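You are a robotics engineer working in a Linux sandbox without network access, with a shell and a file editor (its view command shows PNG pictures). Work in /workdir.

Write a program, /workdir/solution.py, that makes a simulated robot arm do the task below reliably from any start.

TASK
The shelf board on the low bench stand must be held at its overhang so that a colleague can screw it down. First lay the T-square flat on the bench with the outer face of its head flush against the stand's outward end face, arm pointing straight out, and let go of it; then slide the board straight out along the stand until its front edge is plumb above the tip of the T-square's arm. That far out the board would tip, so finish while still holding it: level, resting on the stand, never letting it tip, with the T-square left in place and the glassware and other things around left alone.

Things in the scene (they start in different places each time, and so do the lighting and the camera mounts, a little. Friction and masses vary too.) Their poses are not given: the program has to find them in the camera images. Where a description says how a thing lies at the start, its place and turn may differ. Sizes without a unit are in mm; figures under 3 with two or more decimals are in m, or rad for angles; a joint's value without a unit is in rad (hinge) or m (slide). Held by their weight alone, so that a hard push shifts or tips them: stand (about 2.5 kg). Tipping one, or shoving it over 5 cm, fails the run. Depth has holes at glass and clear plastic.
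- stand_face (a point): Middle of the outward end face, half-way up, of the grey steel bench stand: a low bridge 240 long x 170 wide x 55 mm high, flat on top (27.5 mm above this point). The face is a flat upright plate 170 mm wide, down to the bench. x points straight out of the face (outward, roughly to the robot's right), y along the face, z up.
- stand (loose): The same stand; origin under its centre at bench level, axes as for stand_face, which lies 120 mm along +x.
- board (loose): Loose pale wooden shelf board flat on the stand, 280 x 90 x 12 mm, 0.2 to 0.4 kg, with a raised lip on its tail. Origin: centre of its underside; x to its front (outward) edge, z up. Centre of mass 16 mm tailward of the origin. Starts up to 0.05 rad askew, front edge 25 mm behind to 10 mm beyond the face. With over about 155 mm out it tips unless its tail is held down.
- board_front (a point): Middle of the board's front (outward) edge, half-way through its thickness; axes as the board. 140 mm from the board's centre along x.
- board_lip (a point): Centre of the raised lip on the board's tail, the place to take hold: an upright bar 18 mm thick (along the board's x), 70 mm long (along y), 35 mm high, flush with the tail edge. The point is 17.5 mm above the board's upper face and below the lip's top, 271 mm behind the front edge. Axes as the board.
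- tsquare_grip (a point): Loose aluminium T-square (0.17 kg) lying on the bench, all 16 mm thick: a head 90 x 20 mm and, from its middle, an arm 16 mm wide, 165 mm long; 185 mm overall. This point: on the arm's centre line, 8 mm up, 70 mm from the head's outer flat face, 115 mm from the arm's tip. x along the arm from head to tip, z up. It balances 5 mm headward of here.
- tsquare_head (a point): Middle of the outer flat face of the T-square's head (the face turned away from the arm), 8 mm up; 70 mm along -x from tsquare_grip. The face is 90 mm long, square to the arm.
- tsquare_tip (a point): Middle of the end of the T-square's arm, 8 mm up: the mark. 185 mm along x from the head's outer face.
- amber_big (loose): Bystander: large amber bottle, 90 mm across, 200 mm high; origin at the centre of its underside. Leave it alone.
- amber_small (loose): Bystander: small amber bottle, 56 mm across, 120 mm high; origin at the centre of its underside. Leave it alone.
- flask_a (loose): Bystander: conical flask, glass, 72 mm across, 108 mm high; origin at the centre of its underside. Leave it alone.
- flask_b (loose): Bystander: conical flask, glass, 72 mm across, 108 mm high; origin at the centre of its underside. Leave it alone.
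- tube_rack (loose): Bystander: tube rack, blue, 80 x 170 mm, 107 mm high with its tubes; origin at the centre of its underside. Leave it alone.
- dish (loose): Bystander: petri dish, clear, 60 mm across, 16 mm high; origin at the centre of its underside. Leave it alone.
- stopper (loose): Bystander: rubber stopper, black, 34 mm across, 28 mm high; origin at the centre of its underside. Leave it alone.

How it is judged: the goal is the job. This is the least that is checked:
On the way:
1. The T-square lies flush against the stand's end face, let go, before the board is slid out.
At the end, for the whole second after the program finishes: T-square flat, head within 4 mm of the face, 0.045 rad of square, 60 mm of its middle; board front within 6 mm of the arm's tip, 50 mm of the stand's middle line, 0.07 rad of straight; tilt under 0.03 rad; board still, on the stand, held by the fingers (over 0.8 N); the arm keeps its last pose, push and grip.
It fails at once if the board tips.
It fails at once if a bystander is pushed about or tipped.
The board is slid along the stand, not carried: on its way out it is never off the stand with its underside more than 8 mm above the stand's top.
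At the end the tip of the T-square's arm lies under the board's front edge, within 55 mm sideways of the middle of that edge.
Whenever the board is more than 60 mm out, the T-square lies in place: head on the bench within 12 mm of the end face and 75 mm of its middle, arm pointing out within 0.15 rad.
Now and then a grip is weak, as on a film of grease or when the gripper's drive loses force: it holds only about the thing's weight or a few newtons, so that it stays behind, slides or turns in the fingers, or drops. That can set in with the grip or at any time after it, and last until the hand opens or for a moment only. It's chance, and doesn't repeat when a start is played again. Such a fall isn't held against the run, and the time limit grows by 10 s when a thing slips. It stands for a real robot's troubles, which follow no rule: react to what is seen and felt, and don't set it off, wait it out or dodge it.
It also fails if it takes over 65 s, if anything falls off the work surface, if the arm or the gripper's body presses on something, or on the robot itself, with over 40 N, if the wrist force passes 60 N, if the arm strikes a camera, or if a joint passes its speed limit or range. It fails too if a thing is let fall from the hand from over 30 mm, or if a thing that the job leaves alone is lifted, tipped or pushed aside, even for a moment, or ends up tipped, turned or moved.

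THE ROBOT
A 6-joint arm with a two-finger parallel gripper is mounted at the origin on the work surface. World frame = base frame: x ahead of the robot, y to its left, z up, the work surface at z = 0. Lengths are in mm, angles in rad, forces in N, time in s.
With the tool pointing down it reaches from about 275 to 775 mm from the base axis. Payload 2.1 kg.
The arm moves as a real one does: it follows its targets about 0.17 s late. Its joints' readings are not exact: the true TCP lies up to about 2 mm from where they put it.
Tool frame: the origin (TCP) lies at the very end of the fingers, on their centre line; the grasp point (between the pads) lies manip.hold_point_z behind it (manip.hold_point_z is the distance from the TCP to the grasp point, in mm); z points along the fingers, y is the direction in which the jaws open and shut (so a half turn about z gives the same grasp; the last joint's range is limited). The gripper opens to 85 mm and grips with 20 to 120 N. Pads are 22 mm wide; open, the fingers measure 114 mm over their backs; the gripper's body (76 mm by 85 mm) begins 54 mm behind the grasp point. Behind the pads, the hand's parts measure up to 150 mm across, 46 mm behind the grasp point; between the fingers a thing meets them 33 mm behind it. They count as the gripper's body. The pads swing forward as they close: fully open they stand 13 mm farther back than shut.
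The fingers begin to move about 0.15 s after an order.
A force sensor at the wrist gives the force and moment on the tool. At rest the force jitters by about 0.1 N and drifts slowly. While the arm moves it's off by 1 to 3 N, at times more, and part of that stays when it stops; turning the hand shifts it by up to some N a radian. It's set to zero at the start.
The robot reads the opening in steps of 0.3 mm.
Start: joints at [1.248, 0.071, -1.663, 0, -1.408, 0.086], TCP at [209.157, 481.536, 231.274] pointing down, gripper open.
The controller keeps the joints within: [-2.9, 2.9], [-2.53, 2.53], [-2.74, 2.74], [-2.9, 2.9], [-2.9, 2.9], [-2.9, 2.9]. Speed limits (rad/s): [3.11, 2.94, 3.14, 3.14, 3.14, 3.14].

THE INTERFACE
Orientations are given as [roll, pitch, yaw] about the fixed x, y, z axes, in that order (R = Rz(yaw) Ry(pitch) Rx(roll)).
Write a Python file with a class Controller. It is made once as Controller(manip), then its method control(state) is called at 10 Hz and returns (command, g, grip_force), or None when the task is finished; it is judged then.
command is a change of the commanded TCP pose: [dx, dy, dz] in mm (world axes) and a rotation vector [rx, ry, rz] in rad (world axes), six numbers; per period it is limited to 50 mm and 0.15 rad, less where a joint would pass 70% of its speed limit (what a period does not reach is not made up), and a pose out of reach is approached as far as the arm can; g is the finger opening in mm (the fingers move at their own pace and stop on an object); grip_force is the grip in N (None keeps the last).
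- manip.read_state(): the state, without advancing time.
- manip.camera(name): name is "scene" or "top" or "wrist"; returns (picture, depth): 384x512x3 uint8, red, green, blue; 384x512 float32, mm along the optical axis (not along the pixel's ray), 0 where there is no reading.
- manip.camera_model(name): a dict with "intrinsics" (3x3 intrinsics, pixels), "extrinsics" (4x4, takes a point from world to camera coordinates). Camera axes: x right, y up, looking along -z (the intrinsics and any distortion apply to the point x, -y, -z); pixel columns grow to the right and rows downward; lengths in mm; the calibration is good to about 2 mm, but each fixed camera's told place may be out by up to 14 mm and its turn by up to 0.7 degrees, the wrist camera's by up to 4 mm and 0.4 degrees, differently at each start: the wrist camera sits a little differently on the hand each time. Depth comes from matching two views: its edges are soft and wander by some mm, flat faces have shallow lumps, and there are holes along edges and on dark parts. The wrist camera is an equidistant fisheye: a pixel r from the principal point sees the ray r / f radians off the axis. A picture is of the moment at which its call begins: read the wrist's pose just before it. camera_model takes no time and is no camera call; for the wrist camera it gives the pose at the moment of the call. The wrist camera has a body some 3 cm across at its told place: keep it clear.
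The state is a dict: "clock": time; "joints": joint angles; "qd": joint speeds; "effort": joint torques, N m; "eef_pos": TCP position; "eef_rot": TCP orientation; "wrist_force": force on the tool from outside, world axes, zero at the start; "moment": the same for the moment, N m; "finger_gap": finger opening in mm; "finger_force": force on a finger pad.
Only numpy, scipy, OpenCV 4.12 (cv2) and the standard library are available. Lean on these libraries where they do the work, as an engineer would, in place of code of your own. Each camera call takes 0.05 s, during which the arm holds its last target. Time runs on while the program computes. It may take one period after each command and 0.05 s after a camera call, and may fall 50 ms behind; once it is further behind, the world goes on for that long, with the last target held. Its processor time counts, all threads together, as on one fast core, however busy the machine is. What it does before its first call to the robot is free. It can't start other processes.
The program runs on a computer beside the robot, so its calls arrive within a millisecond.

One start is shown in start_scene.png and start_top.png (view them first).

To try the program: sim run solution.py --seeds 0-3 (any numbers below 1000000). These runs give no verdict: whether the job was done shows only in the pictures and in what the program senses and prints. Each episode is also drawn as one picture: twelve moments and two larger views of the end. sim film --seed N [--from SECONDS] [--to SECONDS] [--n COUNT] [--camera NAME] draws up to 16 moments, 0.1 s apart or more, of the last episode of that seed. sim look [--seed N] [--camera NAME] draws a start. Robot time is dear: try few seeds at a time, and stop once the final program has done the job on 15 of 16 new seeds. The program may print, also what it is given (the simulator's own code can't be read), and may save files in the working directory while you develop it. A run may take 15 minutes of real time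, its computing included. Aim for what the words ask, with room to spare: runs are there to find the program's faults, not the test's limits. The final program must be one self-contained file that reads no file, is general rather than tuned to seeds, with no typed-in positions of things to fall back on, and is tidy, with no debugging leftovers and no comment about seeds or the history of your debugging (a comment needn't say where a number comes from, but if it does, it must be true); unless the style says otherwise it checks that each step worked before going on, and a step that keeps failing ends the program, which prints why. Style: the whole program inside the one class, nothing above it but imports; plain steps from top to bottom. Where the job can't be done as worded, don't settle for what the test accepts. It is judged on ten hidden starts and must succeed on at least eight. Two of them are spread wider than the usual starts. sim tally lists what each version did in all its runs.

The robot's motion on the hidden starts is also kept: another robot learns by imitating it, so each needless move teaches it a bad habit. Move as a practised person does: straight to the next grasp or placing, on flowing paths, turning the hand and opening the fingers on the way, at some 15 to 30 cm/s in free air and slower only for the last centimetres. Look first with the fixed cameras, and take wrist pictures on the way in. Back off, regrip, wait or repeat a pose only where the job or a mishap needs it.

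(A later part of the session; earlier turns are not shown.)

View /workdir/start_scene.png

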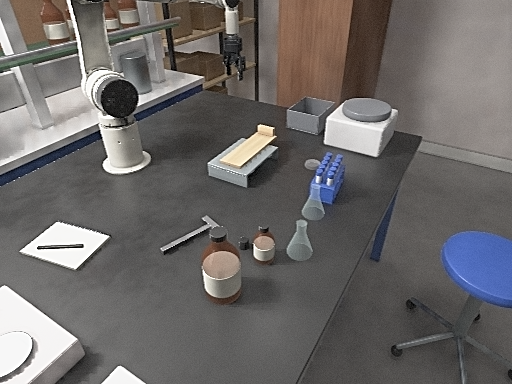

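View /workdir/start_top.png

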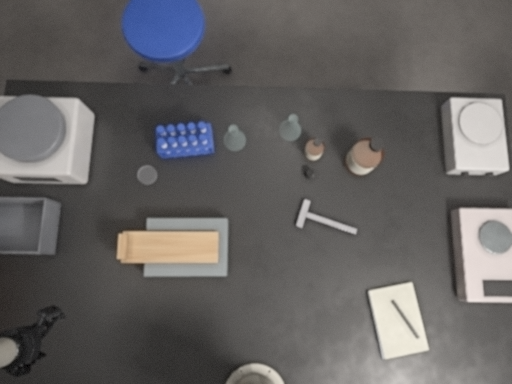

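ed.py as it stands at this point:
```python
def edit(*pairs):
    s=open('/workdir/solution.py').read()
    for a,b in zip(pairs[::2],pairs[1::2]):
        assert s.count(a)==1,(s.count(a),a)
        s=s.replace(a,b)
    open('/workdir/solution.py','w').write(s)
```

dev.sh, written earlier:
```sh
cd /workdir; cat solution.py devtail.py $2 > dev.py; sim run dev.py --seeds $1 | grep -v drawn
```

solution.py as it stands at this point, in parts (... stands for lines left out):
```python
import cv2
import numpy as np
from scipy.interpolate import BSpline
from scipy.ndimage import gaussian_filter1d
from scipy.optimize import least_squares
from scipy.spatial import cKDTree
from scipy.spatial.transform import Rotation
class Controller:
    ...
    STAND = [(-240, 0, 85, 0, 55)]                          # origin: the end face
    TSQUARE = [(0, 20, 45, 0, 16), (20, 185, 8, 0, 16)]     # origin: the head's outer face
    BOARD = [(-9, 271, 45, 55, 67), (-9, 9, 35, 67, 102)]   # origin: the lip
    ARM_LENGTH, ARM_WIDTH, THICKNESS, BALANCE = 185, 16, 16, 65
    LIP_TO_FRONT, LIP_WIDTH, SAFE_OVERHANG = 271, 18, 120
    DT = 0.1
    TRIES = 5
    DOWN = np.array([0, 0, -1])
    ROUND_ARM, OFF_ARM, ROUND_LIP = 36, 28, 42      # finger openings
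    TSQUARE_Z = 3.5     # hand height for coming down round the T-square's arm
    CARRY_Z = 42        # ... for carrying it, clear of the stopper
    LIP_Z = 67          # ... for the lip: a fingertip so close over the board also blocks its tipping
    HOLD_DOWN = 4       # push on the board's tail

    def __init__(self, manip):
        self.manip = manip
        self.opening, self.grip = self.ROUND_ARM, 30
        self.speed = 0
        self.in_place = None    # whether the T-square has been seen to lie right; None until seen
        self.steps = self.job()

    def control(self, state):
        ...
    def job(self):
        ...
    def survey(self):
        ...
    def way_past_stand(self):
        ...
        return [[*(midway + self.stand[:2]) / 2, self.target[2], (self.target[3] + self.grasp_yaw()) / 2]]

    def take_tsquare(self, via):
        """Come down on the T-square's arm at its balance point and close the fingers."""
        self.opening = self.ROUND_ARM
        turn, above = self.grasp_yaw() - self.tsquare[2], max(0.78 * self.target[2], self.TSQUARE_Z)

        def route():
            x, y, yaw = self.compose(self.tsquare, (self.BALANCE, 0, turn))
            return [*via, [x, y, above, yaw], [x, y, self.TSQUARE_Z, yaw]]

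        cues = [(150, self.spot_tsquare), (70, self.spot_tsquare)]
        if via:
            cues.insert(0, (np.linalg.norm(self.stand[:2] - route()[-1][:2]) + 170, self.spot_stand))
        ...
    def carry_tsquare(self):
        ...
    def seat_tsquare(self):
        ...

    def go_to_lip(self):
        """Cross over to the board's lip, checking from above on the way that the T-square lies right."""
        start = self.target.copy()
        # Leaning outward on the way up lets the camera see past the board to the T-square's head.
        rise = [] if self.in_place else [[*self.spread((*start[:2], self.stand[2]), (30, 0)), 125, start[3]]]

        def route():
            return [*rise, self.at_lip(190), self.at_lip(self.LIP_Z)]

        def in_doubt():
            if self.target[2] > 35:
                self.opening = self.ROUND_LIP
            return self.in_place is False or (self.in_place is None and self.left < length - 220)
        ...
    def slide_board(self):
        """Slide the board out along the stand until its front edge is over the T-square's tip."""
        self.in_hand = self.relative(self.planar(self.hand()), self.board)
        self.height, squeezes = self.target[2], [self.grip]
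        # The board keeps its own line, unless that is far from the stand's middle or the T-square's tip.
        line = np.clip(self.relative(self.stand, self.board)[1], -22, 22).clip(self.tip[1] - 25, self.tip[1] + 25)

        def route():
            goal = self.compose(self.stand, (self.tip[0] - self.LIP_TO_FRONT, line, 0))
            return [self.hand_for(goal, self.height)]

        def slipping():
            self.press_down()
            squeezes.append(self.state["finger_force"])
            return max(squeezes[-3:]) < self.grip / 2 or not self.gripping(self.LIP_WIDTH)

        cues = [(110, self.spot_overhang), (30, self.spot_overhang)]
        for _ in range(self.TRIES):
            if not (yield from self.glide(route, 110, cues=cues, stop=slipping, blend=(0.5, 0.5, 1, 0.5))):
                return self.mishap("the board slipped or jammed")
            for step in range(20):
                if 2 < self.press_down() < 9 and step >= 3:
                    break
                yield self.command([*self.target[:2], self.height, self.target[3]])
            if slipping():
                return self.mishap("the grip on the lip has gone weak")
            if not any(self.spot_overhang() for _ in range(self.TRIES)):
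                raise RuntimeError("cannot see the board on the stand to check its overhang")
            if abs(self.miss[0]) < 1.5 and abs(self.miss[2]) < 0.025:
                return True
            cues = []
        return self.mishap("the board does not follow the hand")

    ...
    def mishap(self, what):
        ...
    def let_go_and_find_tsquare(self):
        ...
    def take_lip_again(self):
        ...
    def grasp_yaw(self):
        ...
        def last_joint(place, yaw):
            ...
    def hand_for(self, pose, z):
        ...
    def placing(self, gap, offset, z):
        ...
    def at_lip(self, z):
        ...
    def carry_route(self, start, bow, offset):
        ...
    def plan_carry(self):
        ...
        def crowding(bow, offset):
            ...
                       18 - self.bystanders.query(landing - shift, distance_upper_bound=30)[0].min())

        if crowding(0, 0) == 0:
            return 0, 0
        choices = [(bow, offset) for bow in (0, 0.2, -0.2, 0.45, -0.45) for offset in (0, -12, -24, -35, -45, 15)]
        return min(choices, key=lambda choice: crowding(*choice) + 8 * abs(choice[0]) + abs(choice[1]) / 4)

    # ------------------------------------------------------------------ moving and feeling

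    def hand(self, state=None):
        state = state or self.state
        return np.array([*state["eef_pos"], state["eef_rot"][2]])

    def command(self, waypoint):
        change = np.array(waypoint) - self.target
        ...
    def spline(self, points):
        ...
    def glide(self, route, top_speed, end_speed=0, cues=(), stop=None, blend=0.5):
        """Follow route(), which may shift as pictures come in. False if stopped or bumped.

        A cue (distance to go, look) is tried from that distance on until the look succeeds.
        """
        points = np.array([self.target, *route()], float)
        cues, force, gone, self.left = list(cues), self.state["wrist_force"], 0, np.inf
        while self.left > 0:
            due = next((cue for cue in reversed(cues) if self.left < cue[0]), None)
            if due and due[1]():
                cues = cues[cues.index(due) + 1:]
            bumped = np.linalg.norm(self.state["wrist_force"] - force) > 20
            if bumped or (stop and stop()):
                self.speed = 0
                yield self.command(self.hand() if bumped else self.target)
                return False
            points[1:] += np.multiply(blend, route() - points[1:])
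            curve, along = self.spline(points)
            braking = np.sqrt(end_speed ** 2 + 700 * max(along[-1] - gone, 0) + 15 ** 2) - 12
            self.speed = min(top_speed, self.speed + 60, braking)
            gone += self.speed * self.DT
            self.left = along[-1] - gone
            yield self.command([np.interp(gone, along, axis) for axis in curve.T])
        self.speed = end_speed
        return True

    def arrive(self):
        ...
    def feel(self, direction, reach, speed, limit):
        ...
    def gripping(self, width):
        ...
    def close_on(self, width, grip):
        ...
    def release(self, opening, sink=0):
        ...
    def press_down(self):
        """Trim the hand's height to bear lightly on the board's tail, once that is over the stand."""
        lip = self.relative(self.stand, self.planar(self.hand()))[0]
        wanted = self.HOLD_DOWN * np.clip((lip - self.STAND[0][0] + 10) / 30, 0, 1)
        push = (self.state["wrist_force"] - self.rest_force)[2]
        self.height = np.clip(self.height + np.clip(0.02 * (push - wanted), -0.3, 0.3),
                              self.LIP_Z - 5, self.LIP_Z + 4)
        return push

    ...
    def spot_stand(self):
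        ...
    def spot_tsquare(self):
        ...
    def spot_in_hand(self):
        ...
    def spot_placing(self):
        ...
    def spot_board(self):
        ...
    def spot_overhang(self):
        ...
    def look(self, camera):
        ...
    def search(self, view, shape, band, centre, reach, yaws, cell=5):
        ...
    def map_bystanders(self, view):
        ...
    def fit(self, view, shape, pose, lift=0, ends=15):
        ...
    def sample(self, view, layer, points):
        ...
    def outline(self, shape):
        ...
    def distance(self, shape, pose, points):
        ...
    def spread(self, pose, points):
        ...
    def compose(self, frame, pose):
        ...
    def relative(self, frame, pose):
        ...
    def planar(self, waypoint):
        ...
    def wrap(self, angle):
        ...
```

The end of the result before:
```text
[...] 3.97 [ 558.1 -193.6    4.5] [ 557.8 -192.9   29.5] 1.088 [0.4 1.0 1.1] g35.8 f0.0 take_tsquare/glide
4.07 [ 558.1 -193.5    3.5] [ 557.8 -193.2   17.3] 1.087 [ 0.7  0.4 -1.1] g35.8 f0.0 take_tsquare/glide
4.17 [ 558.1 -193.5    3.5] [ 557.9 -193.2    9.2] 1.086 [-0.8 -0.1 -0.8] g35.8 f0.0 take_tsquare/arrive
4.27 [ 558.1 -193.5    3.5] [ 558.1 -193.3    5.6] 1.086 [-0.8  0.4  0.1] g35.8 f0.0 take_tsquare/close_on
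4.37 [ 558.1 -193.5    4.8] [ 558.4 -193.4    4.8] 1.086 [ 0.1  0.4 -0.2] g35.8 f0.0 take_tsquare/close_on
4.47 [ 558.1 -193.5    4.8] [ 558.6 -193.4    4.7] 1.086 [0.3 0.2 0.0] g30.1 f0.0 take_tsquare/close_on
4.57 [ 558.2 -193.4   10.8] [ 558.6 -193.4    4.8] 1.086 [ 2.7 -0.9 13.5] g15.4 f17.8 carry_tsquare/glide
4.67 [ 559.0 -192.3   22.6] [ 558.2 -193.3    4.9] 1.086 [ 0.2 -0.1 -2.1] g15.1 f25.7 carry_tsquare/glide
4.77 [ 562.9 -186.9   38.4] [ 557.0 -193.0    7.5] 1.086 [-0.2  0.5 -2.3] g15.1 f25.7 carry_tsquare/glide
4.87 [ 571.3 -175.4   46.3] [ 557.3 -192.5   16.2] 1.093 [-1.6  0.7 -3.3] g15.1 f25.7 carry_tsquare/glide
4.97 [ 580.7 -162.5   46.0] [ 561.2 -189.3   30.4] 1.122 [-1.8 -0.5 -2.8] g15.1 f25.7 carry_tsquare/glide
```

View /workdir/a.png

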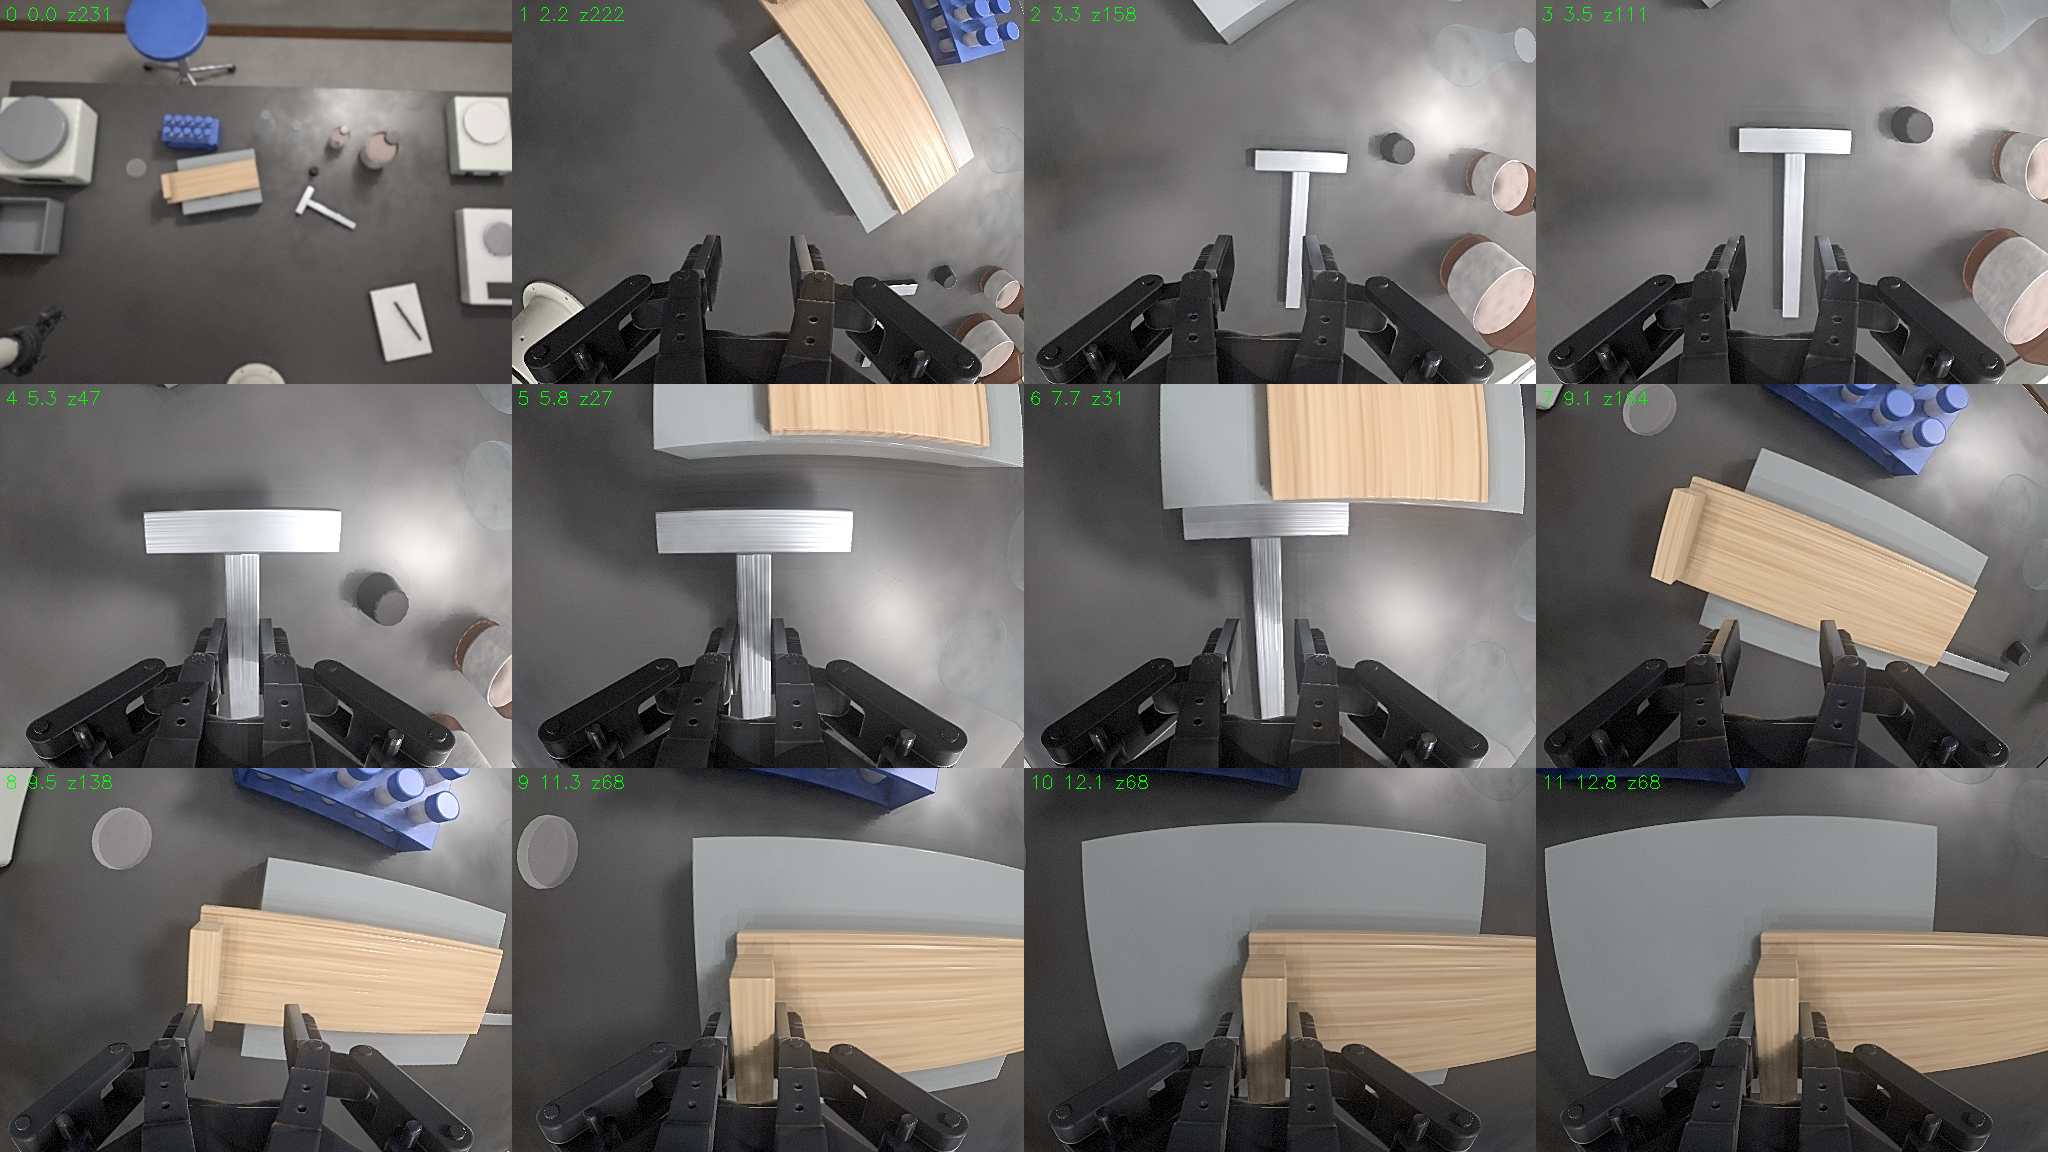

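```bash
cd /workdir; python3 - <<'E'
from ed import edit
s=open('solution.py').read()
def cut(a,b): return s[s.index(a):s.index(b)]
edit(
'''cues, force, gone, self.left = list(cues), self.state["wrist_force"], 0, np.inf''','''cues, gone, self.left = list(cues), 0, np.inf''',
'''bumped = np.linalg.norm(self.state["wrist_force"] - force) > 20''','''bumped = gone > 0 and np.linalg.norm(self.state["wrist_force"]) > 25''',
cut('        self.height, squeezes','        def route():\n            goal'),
'''        self.height = self.neutral_z = self.target[2]
        line, squeezes = self.plan_slide(), [self.grip]

''',
cut('        self.height = np.clip(self.height','        return push'),
'''        self.neutral_z = np.clip(self.neutral_z + np.clip(0.01 * (push - wanted), -0.3, 0.3),
                                 self.LIP_Z - 5, self.LIP_Z + 4)
        self.height = self.neutral_z - wanted / self.STIFFNESS
''',
'''    HOLD_DOWN = 4       # push on the board's tail
''','''    HOLD_DOWN = 4       # push on the board's tail
    STIFFNESS = 9       # of the arm, roughly, N/mm
''',
'''    # ------------------------------------------------------------------ moving and feeling
''','''    def plan_slide(self):
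        """The board's line along the stand: its own, unless far off the middle or the tip, or near glassware."""
        start = self.relative(self.stand, self.board)
        edges = self.outline(self.BOARD[:1])[::3, :2]
        shift = self.stand[:2] - self.surveyed_stand[:2]

        def cost(line):
            poses = np.linspace(start, (self.tip[0] - self.LIP_TO_FRONT, line, 0), 8)[1:]
            swept = np.array([self.spread(self.compose(self.stand, pose), edges) for pose in poses])
            room = self.tall_bystanders.query(swept - shift)[0].min()
            astray = max(abs(line) - 22, 0) + max(abs(line - self.tip[1]) - 25, 0)
            return 4 * max(16 - room, 0) + astray + abs(line - start[1]) / 4

        return min((line for line in range(-42, 43, 2) if abs(line - self.tip[1]) < 45), key=cost)

    # ------------------------------------------------------------------ moving and feeling
''')
E
bash dev.sh 10,15-19; python3 stat.py_ 34 39; cat solution.py | sed -n 1,330p
```

```text
seed 10: ran (13.65 s, 0.15 s of it while the program computed)
  peaks (forces smoothed over 0.04 s; joint_speed as a share of its limit): {'wrist_N': 8.15, 'joint_speed': 0.41}
  printed:
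    Done: holding the board at its overhang.
    /workdir/log/r34.pkl tip [184.85   1.15   0.  ] miss [ -0.61 -21.05   0.  ] F [0.68 2.38 7.53] h 67.7 plan (0, 0) sag 4.905
seed 15: ran (14.4 s, 0.2 s of it while the program computed)
  peaks (forces smoothed over 0.04 s; joint_speed as a share of its limit): {'wrist_N': 8.21, 'joint_speed': 0.4}
  printed:
    Done: holding the board at its overhang.
    /workdir/log/r37.pkl tip [184.56   1.83  -0.  ] miss [  0.04 -12.83  -0.  ] F [1.06 2.34 7.08] h 68.0 plan (0, 0) sag 5.143
seed 16: ran (15.01 s, 0.21 s of it while the program computed)
  peaks (forces smoothed over 0.04 s; joint_speed as a share of its limit): {'wrist_N': 5.36, 'joint_speed': 0.41}
  printed:
    Done: holding the board at its overhang.
    /workdir/log/r36.pkl tip [184.64  -0.31  -0.  ] miss [ -0.48 -22.03  -0.  ] F [1.57 0.63 3.17] h 67.2 plan (0, 0) sag 4.814
seed 17: ran (15.19 s, 0.19 s of it while the program computed)
  peaks (forces smoothed over 0.04 s; joint_speed as a share of its limit): {'wrist_N': 7.14, 'joint_speed': 0.4}
  printed:
    Done: holding the board at its overhang.
    /workdir/log/r35.pkl tip [184.83   0.43  -0.  ] miss [-0.27 -6.78 -0.  ] F [-0.43  1.5   5.82] h 67.9 plan (0, 0) sag 5.061
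seed 18: ran (15.28 s, 0.18 s of it while the program computed)
  peaks (forces smoothed over 0.04 s; joint_speed as a share of its limit): {'wrist_N': 7.82, 'joint_speed': 0.41}
  printed:
    Done: holding the board at its overhang.
    /workdir/log/r38.pkl tip [184.53   0.02  -0.  ] miss [-0.17  1.12 -0.  ] F [0.63 2.2  7.32] h 67.6 plan (0, 0) sag 5.099
seed 19: ran (15.3 s, 0.2 s of it while the program computed)
  peaks (forces smoothed over 0.04 s; joint_speed as a share of its limit): {'wrist_N': 8.36, 'joint_speed': 0.4}
  printed:
    Done: holding the board at its overhang.
    /workdir/log/r39.pkl tip [184.94   2.27  -0.  ] miss [ 0.03  5.04 -0.  ] F [0.42 3.75 7.89] h 68.0 plan (0, 0) sag 4.801
6 run
34 21.9 carry_tsquare/glide 12 [('spot_in_hand', 'S')] minf 18.75456601381302
    [ 6.2  1.5  5.8  4.7  0.8 -1.6 -2.6 -2.6 -0.6 -3.5  3.4  1.4 -0.3  1.1 -0.2  1.5  2.   2.7  5.8  4.4  4.5  6.5]
35 17.9 carry_tsquare/glide 12 [('spot_in_hand', 'S')] minf 17.835714519023895
    [ 4.4  2.3  6.   4.2  2.   0.8  1.5 -0.2 -1.1 -0.3 -1.4  1.3  2.6  3.3  2.7  3.   4.6  6.2  4.6  7.4  6.9  6.1  6.4]
36 19.0 carry_tsquare/glide 12 [('spot_in_hand', 'S')] minf 18.14179390668869
    [ 4.7  0.7  4.   0.3 -1.1 -1.  -2.6 -1.7 -2.4 -1.8 -0.8 -0.8 -2.1 -1.9 -0.9  1.1  1.4  2.8  2.9  3.3  3.7  4. ]
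37 16.3 carry_tsquare/glide 12 [('spot_in_hand', 'S')] minf 17.957956194877625
    [6.1 3.7 8.5 6.2 2.4 3.2 2.8 1.6 2.5 2.  5.4 4.5 4.3 4.2 4.  5.5 5.7 4.2 7.4 4.7 3.8 4.8 7.8]
38 15.7 carry_tsquare/glide 12 [('spot_in_hand', 'S')] minf 17.85392940044403
    [ 4.7  2.7  5.5  4.5  1.7  0.1 -0.8 -0.5 -3.2  0.9  0.  -0.4  0.8  1.7  1.7  2.   4.8  4.6  4.1  5.2  7.1]
39 20.0 carry_tsquare/glide 12 [('spot_in_hand', 'S')] minf 18.54354500770569
    [ 5.8  2.6  6.4  3.9  2.7 -0.5  0.5 -0.6 -0.5  0.7 -1.8  2.5  2.5  2.8  2.8  2.5  4.4  4.2  4.4  6.2  5.   3.9  6.3]
import cv2
import numpy as np
from scipy.interpolate import BSpline
from scipy.ndimage import gaussian_filter1d
from scipy.optimize import least_squares
from scipy.spatial import cKDTree
from scipy.spatial.transform import Rotation


class Controller:
    """Lays the T-square against the stand, slides the board out to its tip and holds it there.

    Things have planar poses (x, y, yaw), hand waypoints are (x, y, z, yaw); mm, rad, N, s.
    Steps that move the arm are generators, yielding one command per control period.
    """

    # Shapes, as boxes (x from, x to, half width, z from, z to).
    STAND = [(-240, 0, 85, 0, 55)]                          # origin: the end face
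    TSQUARE = [(0, 20, 45, 0, 16), (20, 185, 8, 0, 16)]     # origin: the head's outer face
    BOARD = [(-9, 271, 45, 55, 67), (-9, 9, 35, 67, 102)]   # origin: the lip
    ARM_LENGTH, ARM_WIDTH, THICKNESS, BALANCE = 185, 16, 16, 65
    LIP_TO_FRONT, LIP_WIDTH, SAFE_OVERHANG = 271, 18, 120

    DT = 0.1
    TRIES = 5
    DOWN = np.array([0, 0, -1])
    ROUND_ARM, OFF_ARM, ROUND_LIP = 36, 28, 42      # finger openings
    TSQUARE_Z = 3.5     # hand height for coming down round the T-square's arm
    CARRY_Z = 42        # ... for carrying it, clear of the stopper
    LIP_Z = 67          # ... for the lip: a fingertip so close over the board also blocks its tipping
    HOLD_DOWN = 4       # push on the board's tail
    STIFFNESS = 9       # of the arm, roughly, N/mm

    def __init__(self, manip):
        self.manip = manip
        self.opening, self.grip = self.ROUND_ARM, 30
        self.speed = 0
        self.in_place = None    # whether the T-square has been seen to lie right; None until seen
        self.steps = self.job()

    def control(self, state):
        self.state = state
        try:
            return next(self.steps, None)
        except RuntimeError as reason:
            print("Stopped:", reason)
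            return None

    # ------------------------------------------------------------------ the job

    def job(self):
        self.target = self.hand()
        self.survey()

        via = self.way_past_stand()
        for _ in range(self.TRIES):
            laid = self.in_place or ((yield from self.take_tsquare(via))
                                     and (yield from self.carry_tsquare())
                                     and (yield from self.seat_tsquare()))
            if laid and (yield from self.go_to_lip()):
                break
            yield from self.let_go_and_find_tsquare()
            via = []
        else:
            raise RuntimeError("could not lay the T-square against the stand")

        for _ in range(self.TRIES):
            if (yield from self.close_on(self.LIP_WIDTH, 30)) and (yield from self.slide_board()):
                break
            yield from self.take_lip_again()
        else:
            raise RuntimeError("could not slide the board out to the T-square's tip")
        print("Done: holding the board at its overhang.")

    def survey(self):
        """Find the stand, the board, the T-square and what is in the way, with the top camera."""
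        view = self.look("top")
        ahead = np.array([480, 0])
        self.stand = self.search(view, self.STAND, (40, 110), ahead, 420,
                                 -np.pi / 2 + np.arange(-0.9, 0.91, 0.05))
        if self.stand is None:
            raise RuntimeError("cannot see the stand")
        self.board = self.search(view, self.BOARD, (61, 110), self.compose(self.stand, (-278, 0, 0))[:2],
                                 60, self.stand[2] + np.arange(-0.1, 0.11, 0.025))
        self.tsquare = self.search(view, self.TSQUARE, (7, 24), ahead, 450, np.arange(-np.pi, np.pi, 0.08))
        if self.board is None or self.tsquare is None:
            raise RuntimeError("cannot see the board or the T-square")
        self.map_bystanders(view)

    def way_past_stand(self):
        """A waypoint that bends the way to the T-square enough for the wrist camera to see the stand."""
        midway = (self.target[:2] + self.tsquare[:2]) / 2
        return [[*(midway + self.stand[:2]) / 2, self.target[2], (self.target[3] + self.grasp_yaw()) / 2]]

    def take_tsquare(self, via):
        """Come down on the T-square's arm at its balance point and close the fingers."""
        self.opening = self.ROUND_ARM
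        turn, above = self.grasp_yaw() - self.tsquare[2], max(0.78 * self.target[2], self.TSQUARE_Z)

        def route():
            x, y, yaw = self.compose(self.tsquare, (self.BALANCE, 0, turn))
            return [*via, [x, y, above, yaw], [x, y, self.TSQUARE_Z, yaw]]

        cues = [(150, self.spot_tsquare), (70, self.spot_tsquare)]
        if via:
            cues.insert(0, (np.linalg.norm(self.stand[:2] - route()[-1][:2]) + 170, self.spot_stand))
        if not ((yield from self.glide(route, 280, cues=cues)) and (yield from self.arrive())):
            return self.mishap("did not get the fingers round the T-square")
        self.in_hand = self.relative(self.planar(self.target), self.tsquare)
        gripped = yield from self.close_on(self.ARM_WIDTH, 24)
        self.touchdown_z = self.target[2]
        return gripped

    def carry_tsquare(self):
        """Carry the T-square low over the bench, to just short of the stand's end face."""
        bow, self.offset = self.plan_carry()
        start = self.target.copy()
        self.slipped, self.face_seen = False, False
        carried = yield from self.glide(
            lambda: self.carry_route(start, bow, self.offset), 200, end_speed=25,
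            cues=[(90, self.spot_in_hand), (12, self.spot_in_hand)],
            stop=lambda: self.slipped or not self.gripping(self.ARM_WIDTH))
        return carried or self.mishap("the T-square slipped on the way")

    def seat_tsquare(self):
        """Feel the head up to the face, set the T-square down and let go."""
        inward = -np.array([np.cos(self.stand[2]), np.sin(self.stand[2]), 0])
        doubt = 1.5 if self.face_seen else 10
        if not (yield from self.glide(lambda: [self.placing(doubt, self.offset, self.touchdown_z + 0.5)],
                                      30, end_speed=10)):
            return self.mishap("the T-square bumped into something")
        # A weak grip gives way before the push is felt, so it is the next picture that judges the result.
        yield from self.feel(inward, 2 * doubt + 2, 8, 2.5)
        self.tsquare = self.compose(self.stand, (0, self.offset, 0))
        yield from self.release(self.OFF_ARM, sink=1)
        self.in_place = None
        return True

    def go_to_lip(self):
        """Cross over to the board's lip, checking from above on the way that the T-square lies right."""
        start = self.target.copy()
        # Leaning outward on the way up lets the camera see past the board to the T-square's head.
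        rise = [] if self.in_place else [[*self.spread((*start[:2], self.stand[2]), (30, 0)), 125, start[3]]]

        def route():
            return [*rise, self.at_lip(190), self.at_lip(self.LIP_Z)]

        def in_doubt():
            if self.target[2] > 35:
                self.opening = self.ROUND_LIP
            return self.in_place is False or (self.in_place is None and self.left < length - 220)

        length = self.spline([start, *route()])[1][-1]
        cues = [(140, self.spot_board), (60, self.spot_board)]
        if not self.in_place:
            cues.insert(0, (length - 55, self.spot_placing))
        done = yield from self.glide(route, 260, cues=cues, stop=in_doubt)
        if not self.in_place:
            return self.mishap("the T-square is not seen to lie flush and square")
        for _ in range(self.TRIES):
            if done and (yield from self.arrive()):
                return True
            self.mishap("the fingers did not get round the lip")
            x, y, _, yaw = self.target
            done = ((yield from self.glide(lambda: [[x, y, 130, yaw]], 150)) and self.spot_board()
                    and (yield from self.glide(lambda: [self.at_lip(130), self.at_lip(self.LIP_Z)], 100)))
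        raise RuntimeError("could not get the fingers round the board's lip")

    def slide_board(self):
        """Slide the board out along the stand until its front edge is over the T-square's tip."""
        self.in_hand = self.relative(self.planar(self.hand()), self.board)
        self.height = self.neutral_z = self.target[2]
        line, squeezes = self.plan_slide(), [self.grip]

        def route():
            goal = self.compose(self.stand, (self.tip[0] - self.LIP_TO_FRONT, line, 0))
            return [self.hand_for(goal, self.height)]

        def slipping():
            self.press_down()
            squeezes.append(self.state["finger_force"])
            return max(squeezes[-3:]) < self.grip / 2 or not self.gripping(self.LIP_WIDTH)

        cues = [(110, self.spot_overhang), (30, self.spot_overhang)]
        for _ in range(self.TRIES):
            if not (yield from self.glide(route, 110, cues=cues, stop=slipping, blend=(0.5, 0.5, 1, 0.5))):
                return self.mishap("the board slipped or jammed")
            for step in range(20):
                if 2 < self.press_down() < 9 and step >= 3:
                    break
                yield self.command([*self.target[:2], self.height, self.target[3]])
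            if slipping():
                return self.mishap("the grip on the lip has gone weak")
            if not any(self.spot_overhang() for _ in range(self.TRIES)):
                raise RuntimeError("cannot see the board on the stand to check its overhang")
            if abs(self.miss[0]) < 1.5 and abs(self.miss[2]) < 0.025:
                return True
            cues = []
        return self.mishap("the board does not follow the hand")

    # ------------------------------------------------------------------ after a mishap

    def mishap(self, what):
        print(f"{self.state['clock']:.1f} s: {what}")
        return False

    def let_go_and_find_tsquare(self):
        """Set the T-square down if it is still in the fingers, else look for it from above."""
        self.in_place = None
        if self.opening == 0:
            self.tsquare = self.compose(self.planar(self.target), self.in_hand)
            held = self.gripping(self.ARM_WIDTH)
            if held:
                x, y, z, yaw = self.target
                yield from self.glide(lambda: [[x, y, min(z, self.touchdown_z + 5), yaw]], 50, end_speed=10)
                yield from self.feel(self.DOWN, self.target[2] - self.TSQUARE_Z, 10, 5)
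            yield from self.release(self.ROUND_ARM)
            if held and self.spot_tsquare():
                return
        x, y, _ = self.compose(self.tsquare, (self.BALANCE, 0, 0))
        here, yaw = self.target.copy(), self.grasp_yaw()
        yield from self.glide(lambda: [[*here[:2], max(here[2], 110), here[3]], [x, y, 125, yaw]], 220)
        for camera, reach in (("wrist", 200), ("top", 450)):
            found = self.search(self.look(camera), self.TSQUARE, (7, 24), self.tsquare[:2], reach,
                                np.arange(-np.pi, np.pi, 0.08))
            if found is not None:
                self.tsquare = found
                self.spot_placing()
                return
        raise RuntimeError("lost sight of the T-square")

    def take_lip_again(self):
        """Draw the board back to where it rests by itself, then open the fingers round the lip."""
        beyond = self.relative(self.stand, self.planar(self.target))[0] + self.LIP_TO_FRONT - self.SAFE_OVERHANG
        if beyond > 0:
            back, yaw = self.spread((*self.target[:2], self.stand[2]), (-beyond, 0)), self.target[3]
            if not ((yield from self.glide(lambda: [[*back, self.target[2], yaw]], 90)) and (yield from self.arrive())):
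                raise RuntimeError("the board is jammed")
        yield from self.release(self.ROUND_LIP)
        self.board = np.array([*self.target[:2], self.target[3] - np.pi / 2])
        if not self.spot_board():
            raise RuntimeError("lost sight of the board")
        yield from self.glide(lambda: [self.at_lip(self.LIP_Z + 1)], 60)
        yield from self.arrive()

    # ------------------------------------------------------------------ where the hand goes

    def grasp_yaw(self):
        """Of the two grasps on the T-square's arm, the nearer that the last joint can reach and place."""
        hand = self.hand()
        grasp = self.compose(self.tsquare, (self.BALANCE, 0, 0))
        turn = self.wrap(self.stand[2] - grasp[2])

        def last_joint(place, yaw):
            swing = np.arctan2(place[1], place[0]) - np.arctan2(hand[1], hand[0])
            return abs(self.state["joints"][5] + swing - (yaw - hand[3]))

        yaws = [yaw for yaw in grasp[2] + np.pi * np.arange(-2, 3)
                if max(last_joint(grasp, yaw), last_joint(self.stand, yaw + turn)) < 2.82]
        if not yaws:
            raise RuntimeError("the T-square is turned too far for the wrist")
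        return min(yaws, key=lambda yaw: abs(yaw - hand[3]))

    def hand_for(self, pose, z):
        """The waypoint that brings the thing in the fingers to a pose."""
        x, y, yaw = self.compose(pose, self.relative(self.in_hand, (0, 0, 0)))
        return np.array([x, y, z, self.target[3] + self.wrap(yaw - self.target[3])])

    def placing(self, gap, offset, z):
        return self.hand_for(self.compose(self.stand, (gap, offset, 0)), z)

    def at_lip(self, z):
        return [*self.board[:2], z, self.wrap(self.board[2] + np.pi / 2)]

    def carry_route(self, start, bow, offset):
        end = self.placing(10, offset, self.touchdown_z + 3)
        scale = min(np.linalg.norm((end - start) * [1, 1, 0, 130]) / 80, 1)
        height = end[2] + scale * (self.CARRY_Z - end[2])
        lift = np.array([*start[:2], height + 6 * scale, start[3]])
        front = self.placing(10 + 25 * scale, offset, height)
        sideways = np.array([lift[1] - front[1], front[0] - lift[0], 0, 0])
        return [lift, (lift + front) / 2 + bow * sideways, front, end]

    def plan_carry(self):
        """The least sideways bow of the path, and offset along the face, that keep clear of everything."""
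        load = np.r_[self.spread(self.in_hand, self.outline(self.TSQUARE)[::7, :2]),
                     [(x, y) for x in (-11, 11) for y in (-29, 29)]]
        body = np.r_[load, [(x, y) for x in (-20, 20) for y in (-68, 68)], [(90, 0)]]
        shift = self.stand[:2] - self.surveyed_stand[:2]

        def crowding(bow, offset):
            path = self.spline([self.target, *self.carry_route(self.target, bow, offset)])[0][::8]
            swept = np.array([self.spread(self.planar(waypoint), body) for waypoint in path])
            low = swept[:, :len(load)]
            landing = low[len(path) // 2:][path[len(path) // 2:, 2] < self.CARRY_Z - 3]
            from_stand = self.distance(self.STAND, self.stand, low).min(1)
            return max(0, min(from_stand[0], from_stand[-1]) - 2 - from_stand.min(),
                       22 - self.tall_bystanders.query(swept[4:] - shift, distance_upper_bound=30)[0].min(),
                       18 - self.bystanders.query(landing - shift, distance_upper_bound=30)[0].min())

        if crowding(0, 0) == 0:
            return 0, 0
        choices = [(bow, offset) for bow in (0, 0.2, -0.2, 0.45, -0.45) for offset in (0, -12, -24, -35, -45, 15)]
        return min(choices, key=lambda choice: crowding(*choice) + 8 * abs(choice[0]) + abs(choice[1]) / 4)

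    def plan_slide(self):
        """The board's line along the stand: its own, unless far off the middle or the tip, or near glassware."""
        start = self.relative(self.stand, self.board)
        edges = self.outline(self.BOARD[:1])[::3, :2]
        shift = self.stand[:2] - self.surveyed_stand[:2]

        def cost(line):
            poses = np.linspace(start, (self.tip[0] - self.LIP_TO_FRONT, line, 0), 8)[1:]
            swept = np.array([self.spread(self.compose(self.stand, pose), edges) for pose in poses])
            room = self.tall_bystanders.query(swept - shift)[0].min()
            astray = max(abs(line) - 22, 0) + max(abs(line - self.tip[1]) - 25, 0)
            return 4 * max(16 - room, 0) + astray + abs(line - start[1]) / 4

        return min((line for line in range(-42, 43, 2) if abs(line - self.tip[1]) < 45), key=cost)

    # ------------------------------------------------------------------ moving and feeling

    def hand(self, state=None):
        state = state or self.state
        return np.array([*state["eef_pos"], state["eef_rot"][2]])

    def command(self, waypoint):
        change = np.array(waypoint) - self.target
        self.target = self.target + change
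        return [*change[:3], 0, 0, change[3]], self.opening, self.grip
```

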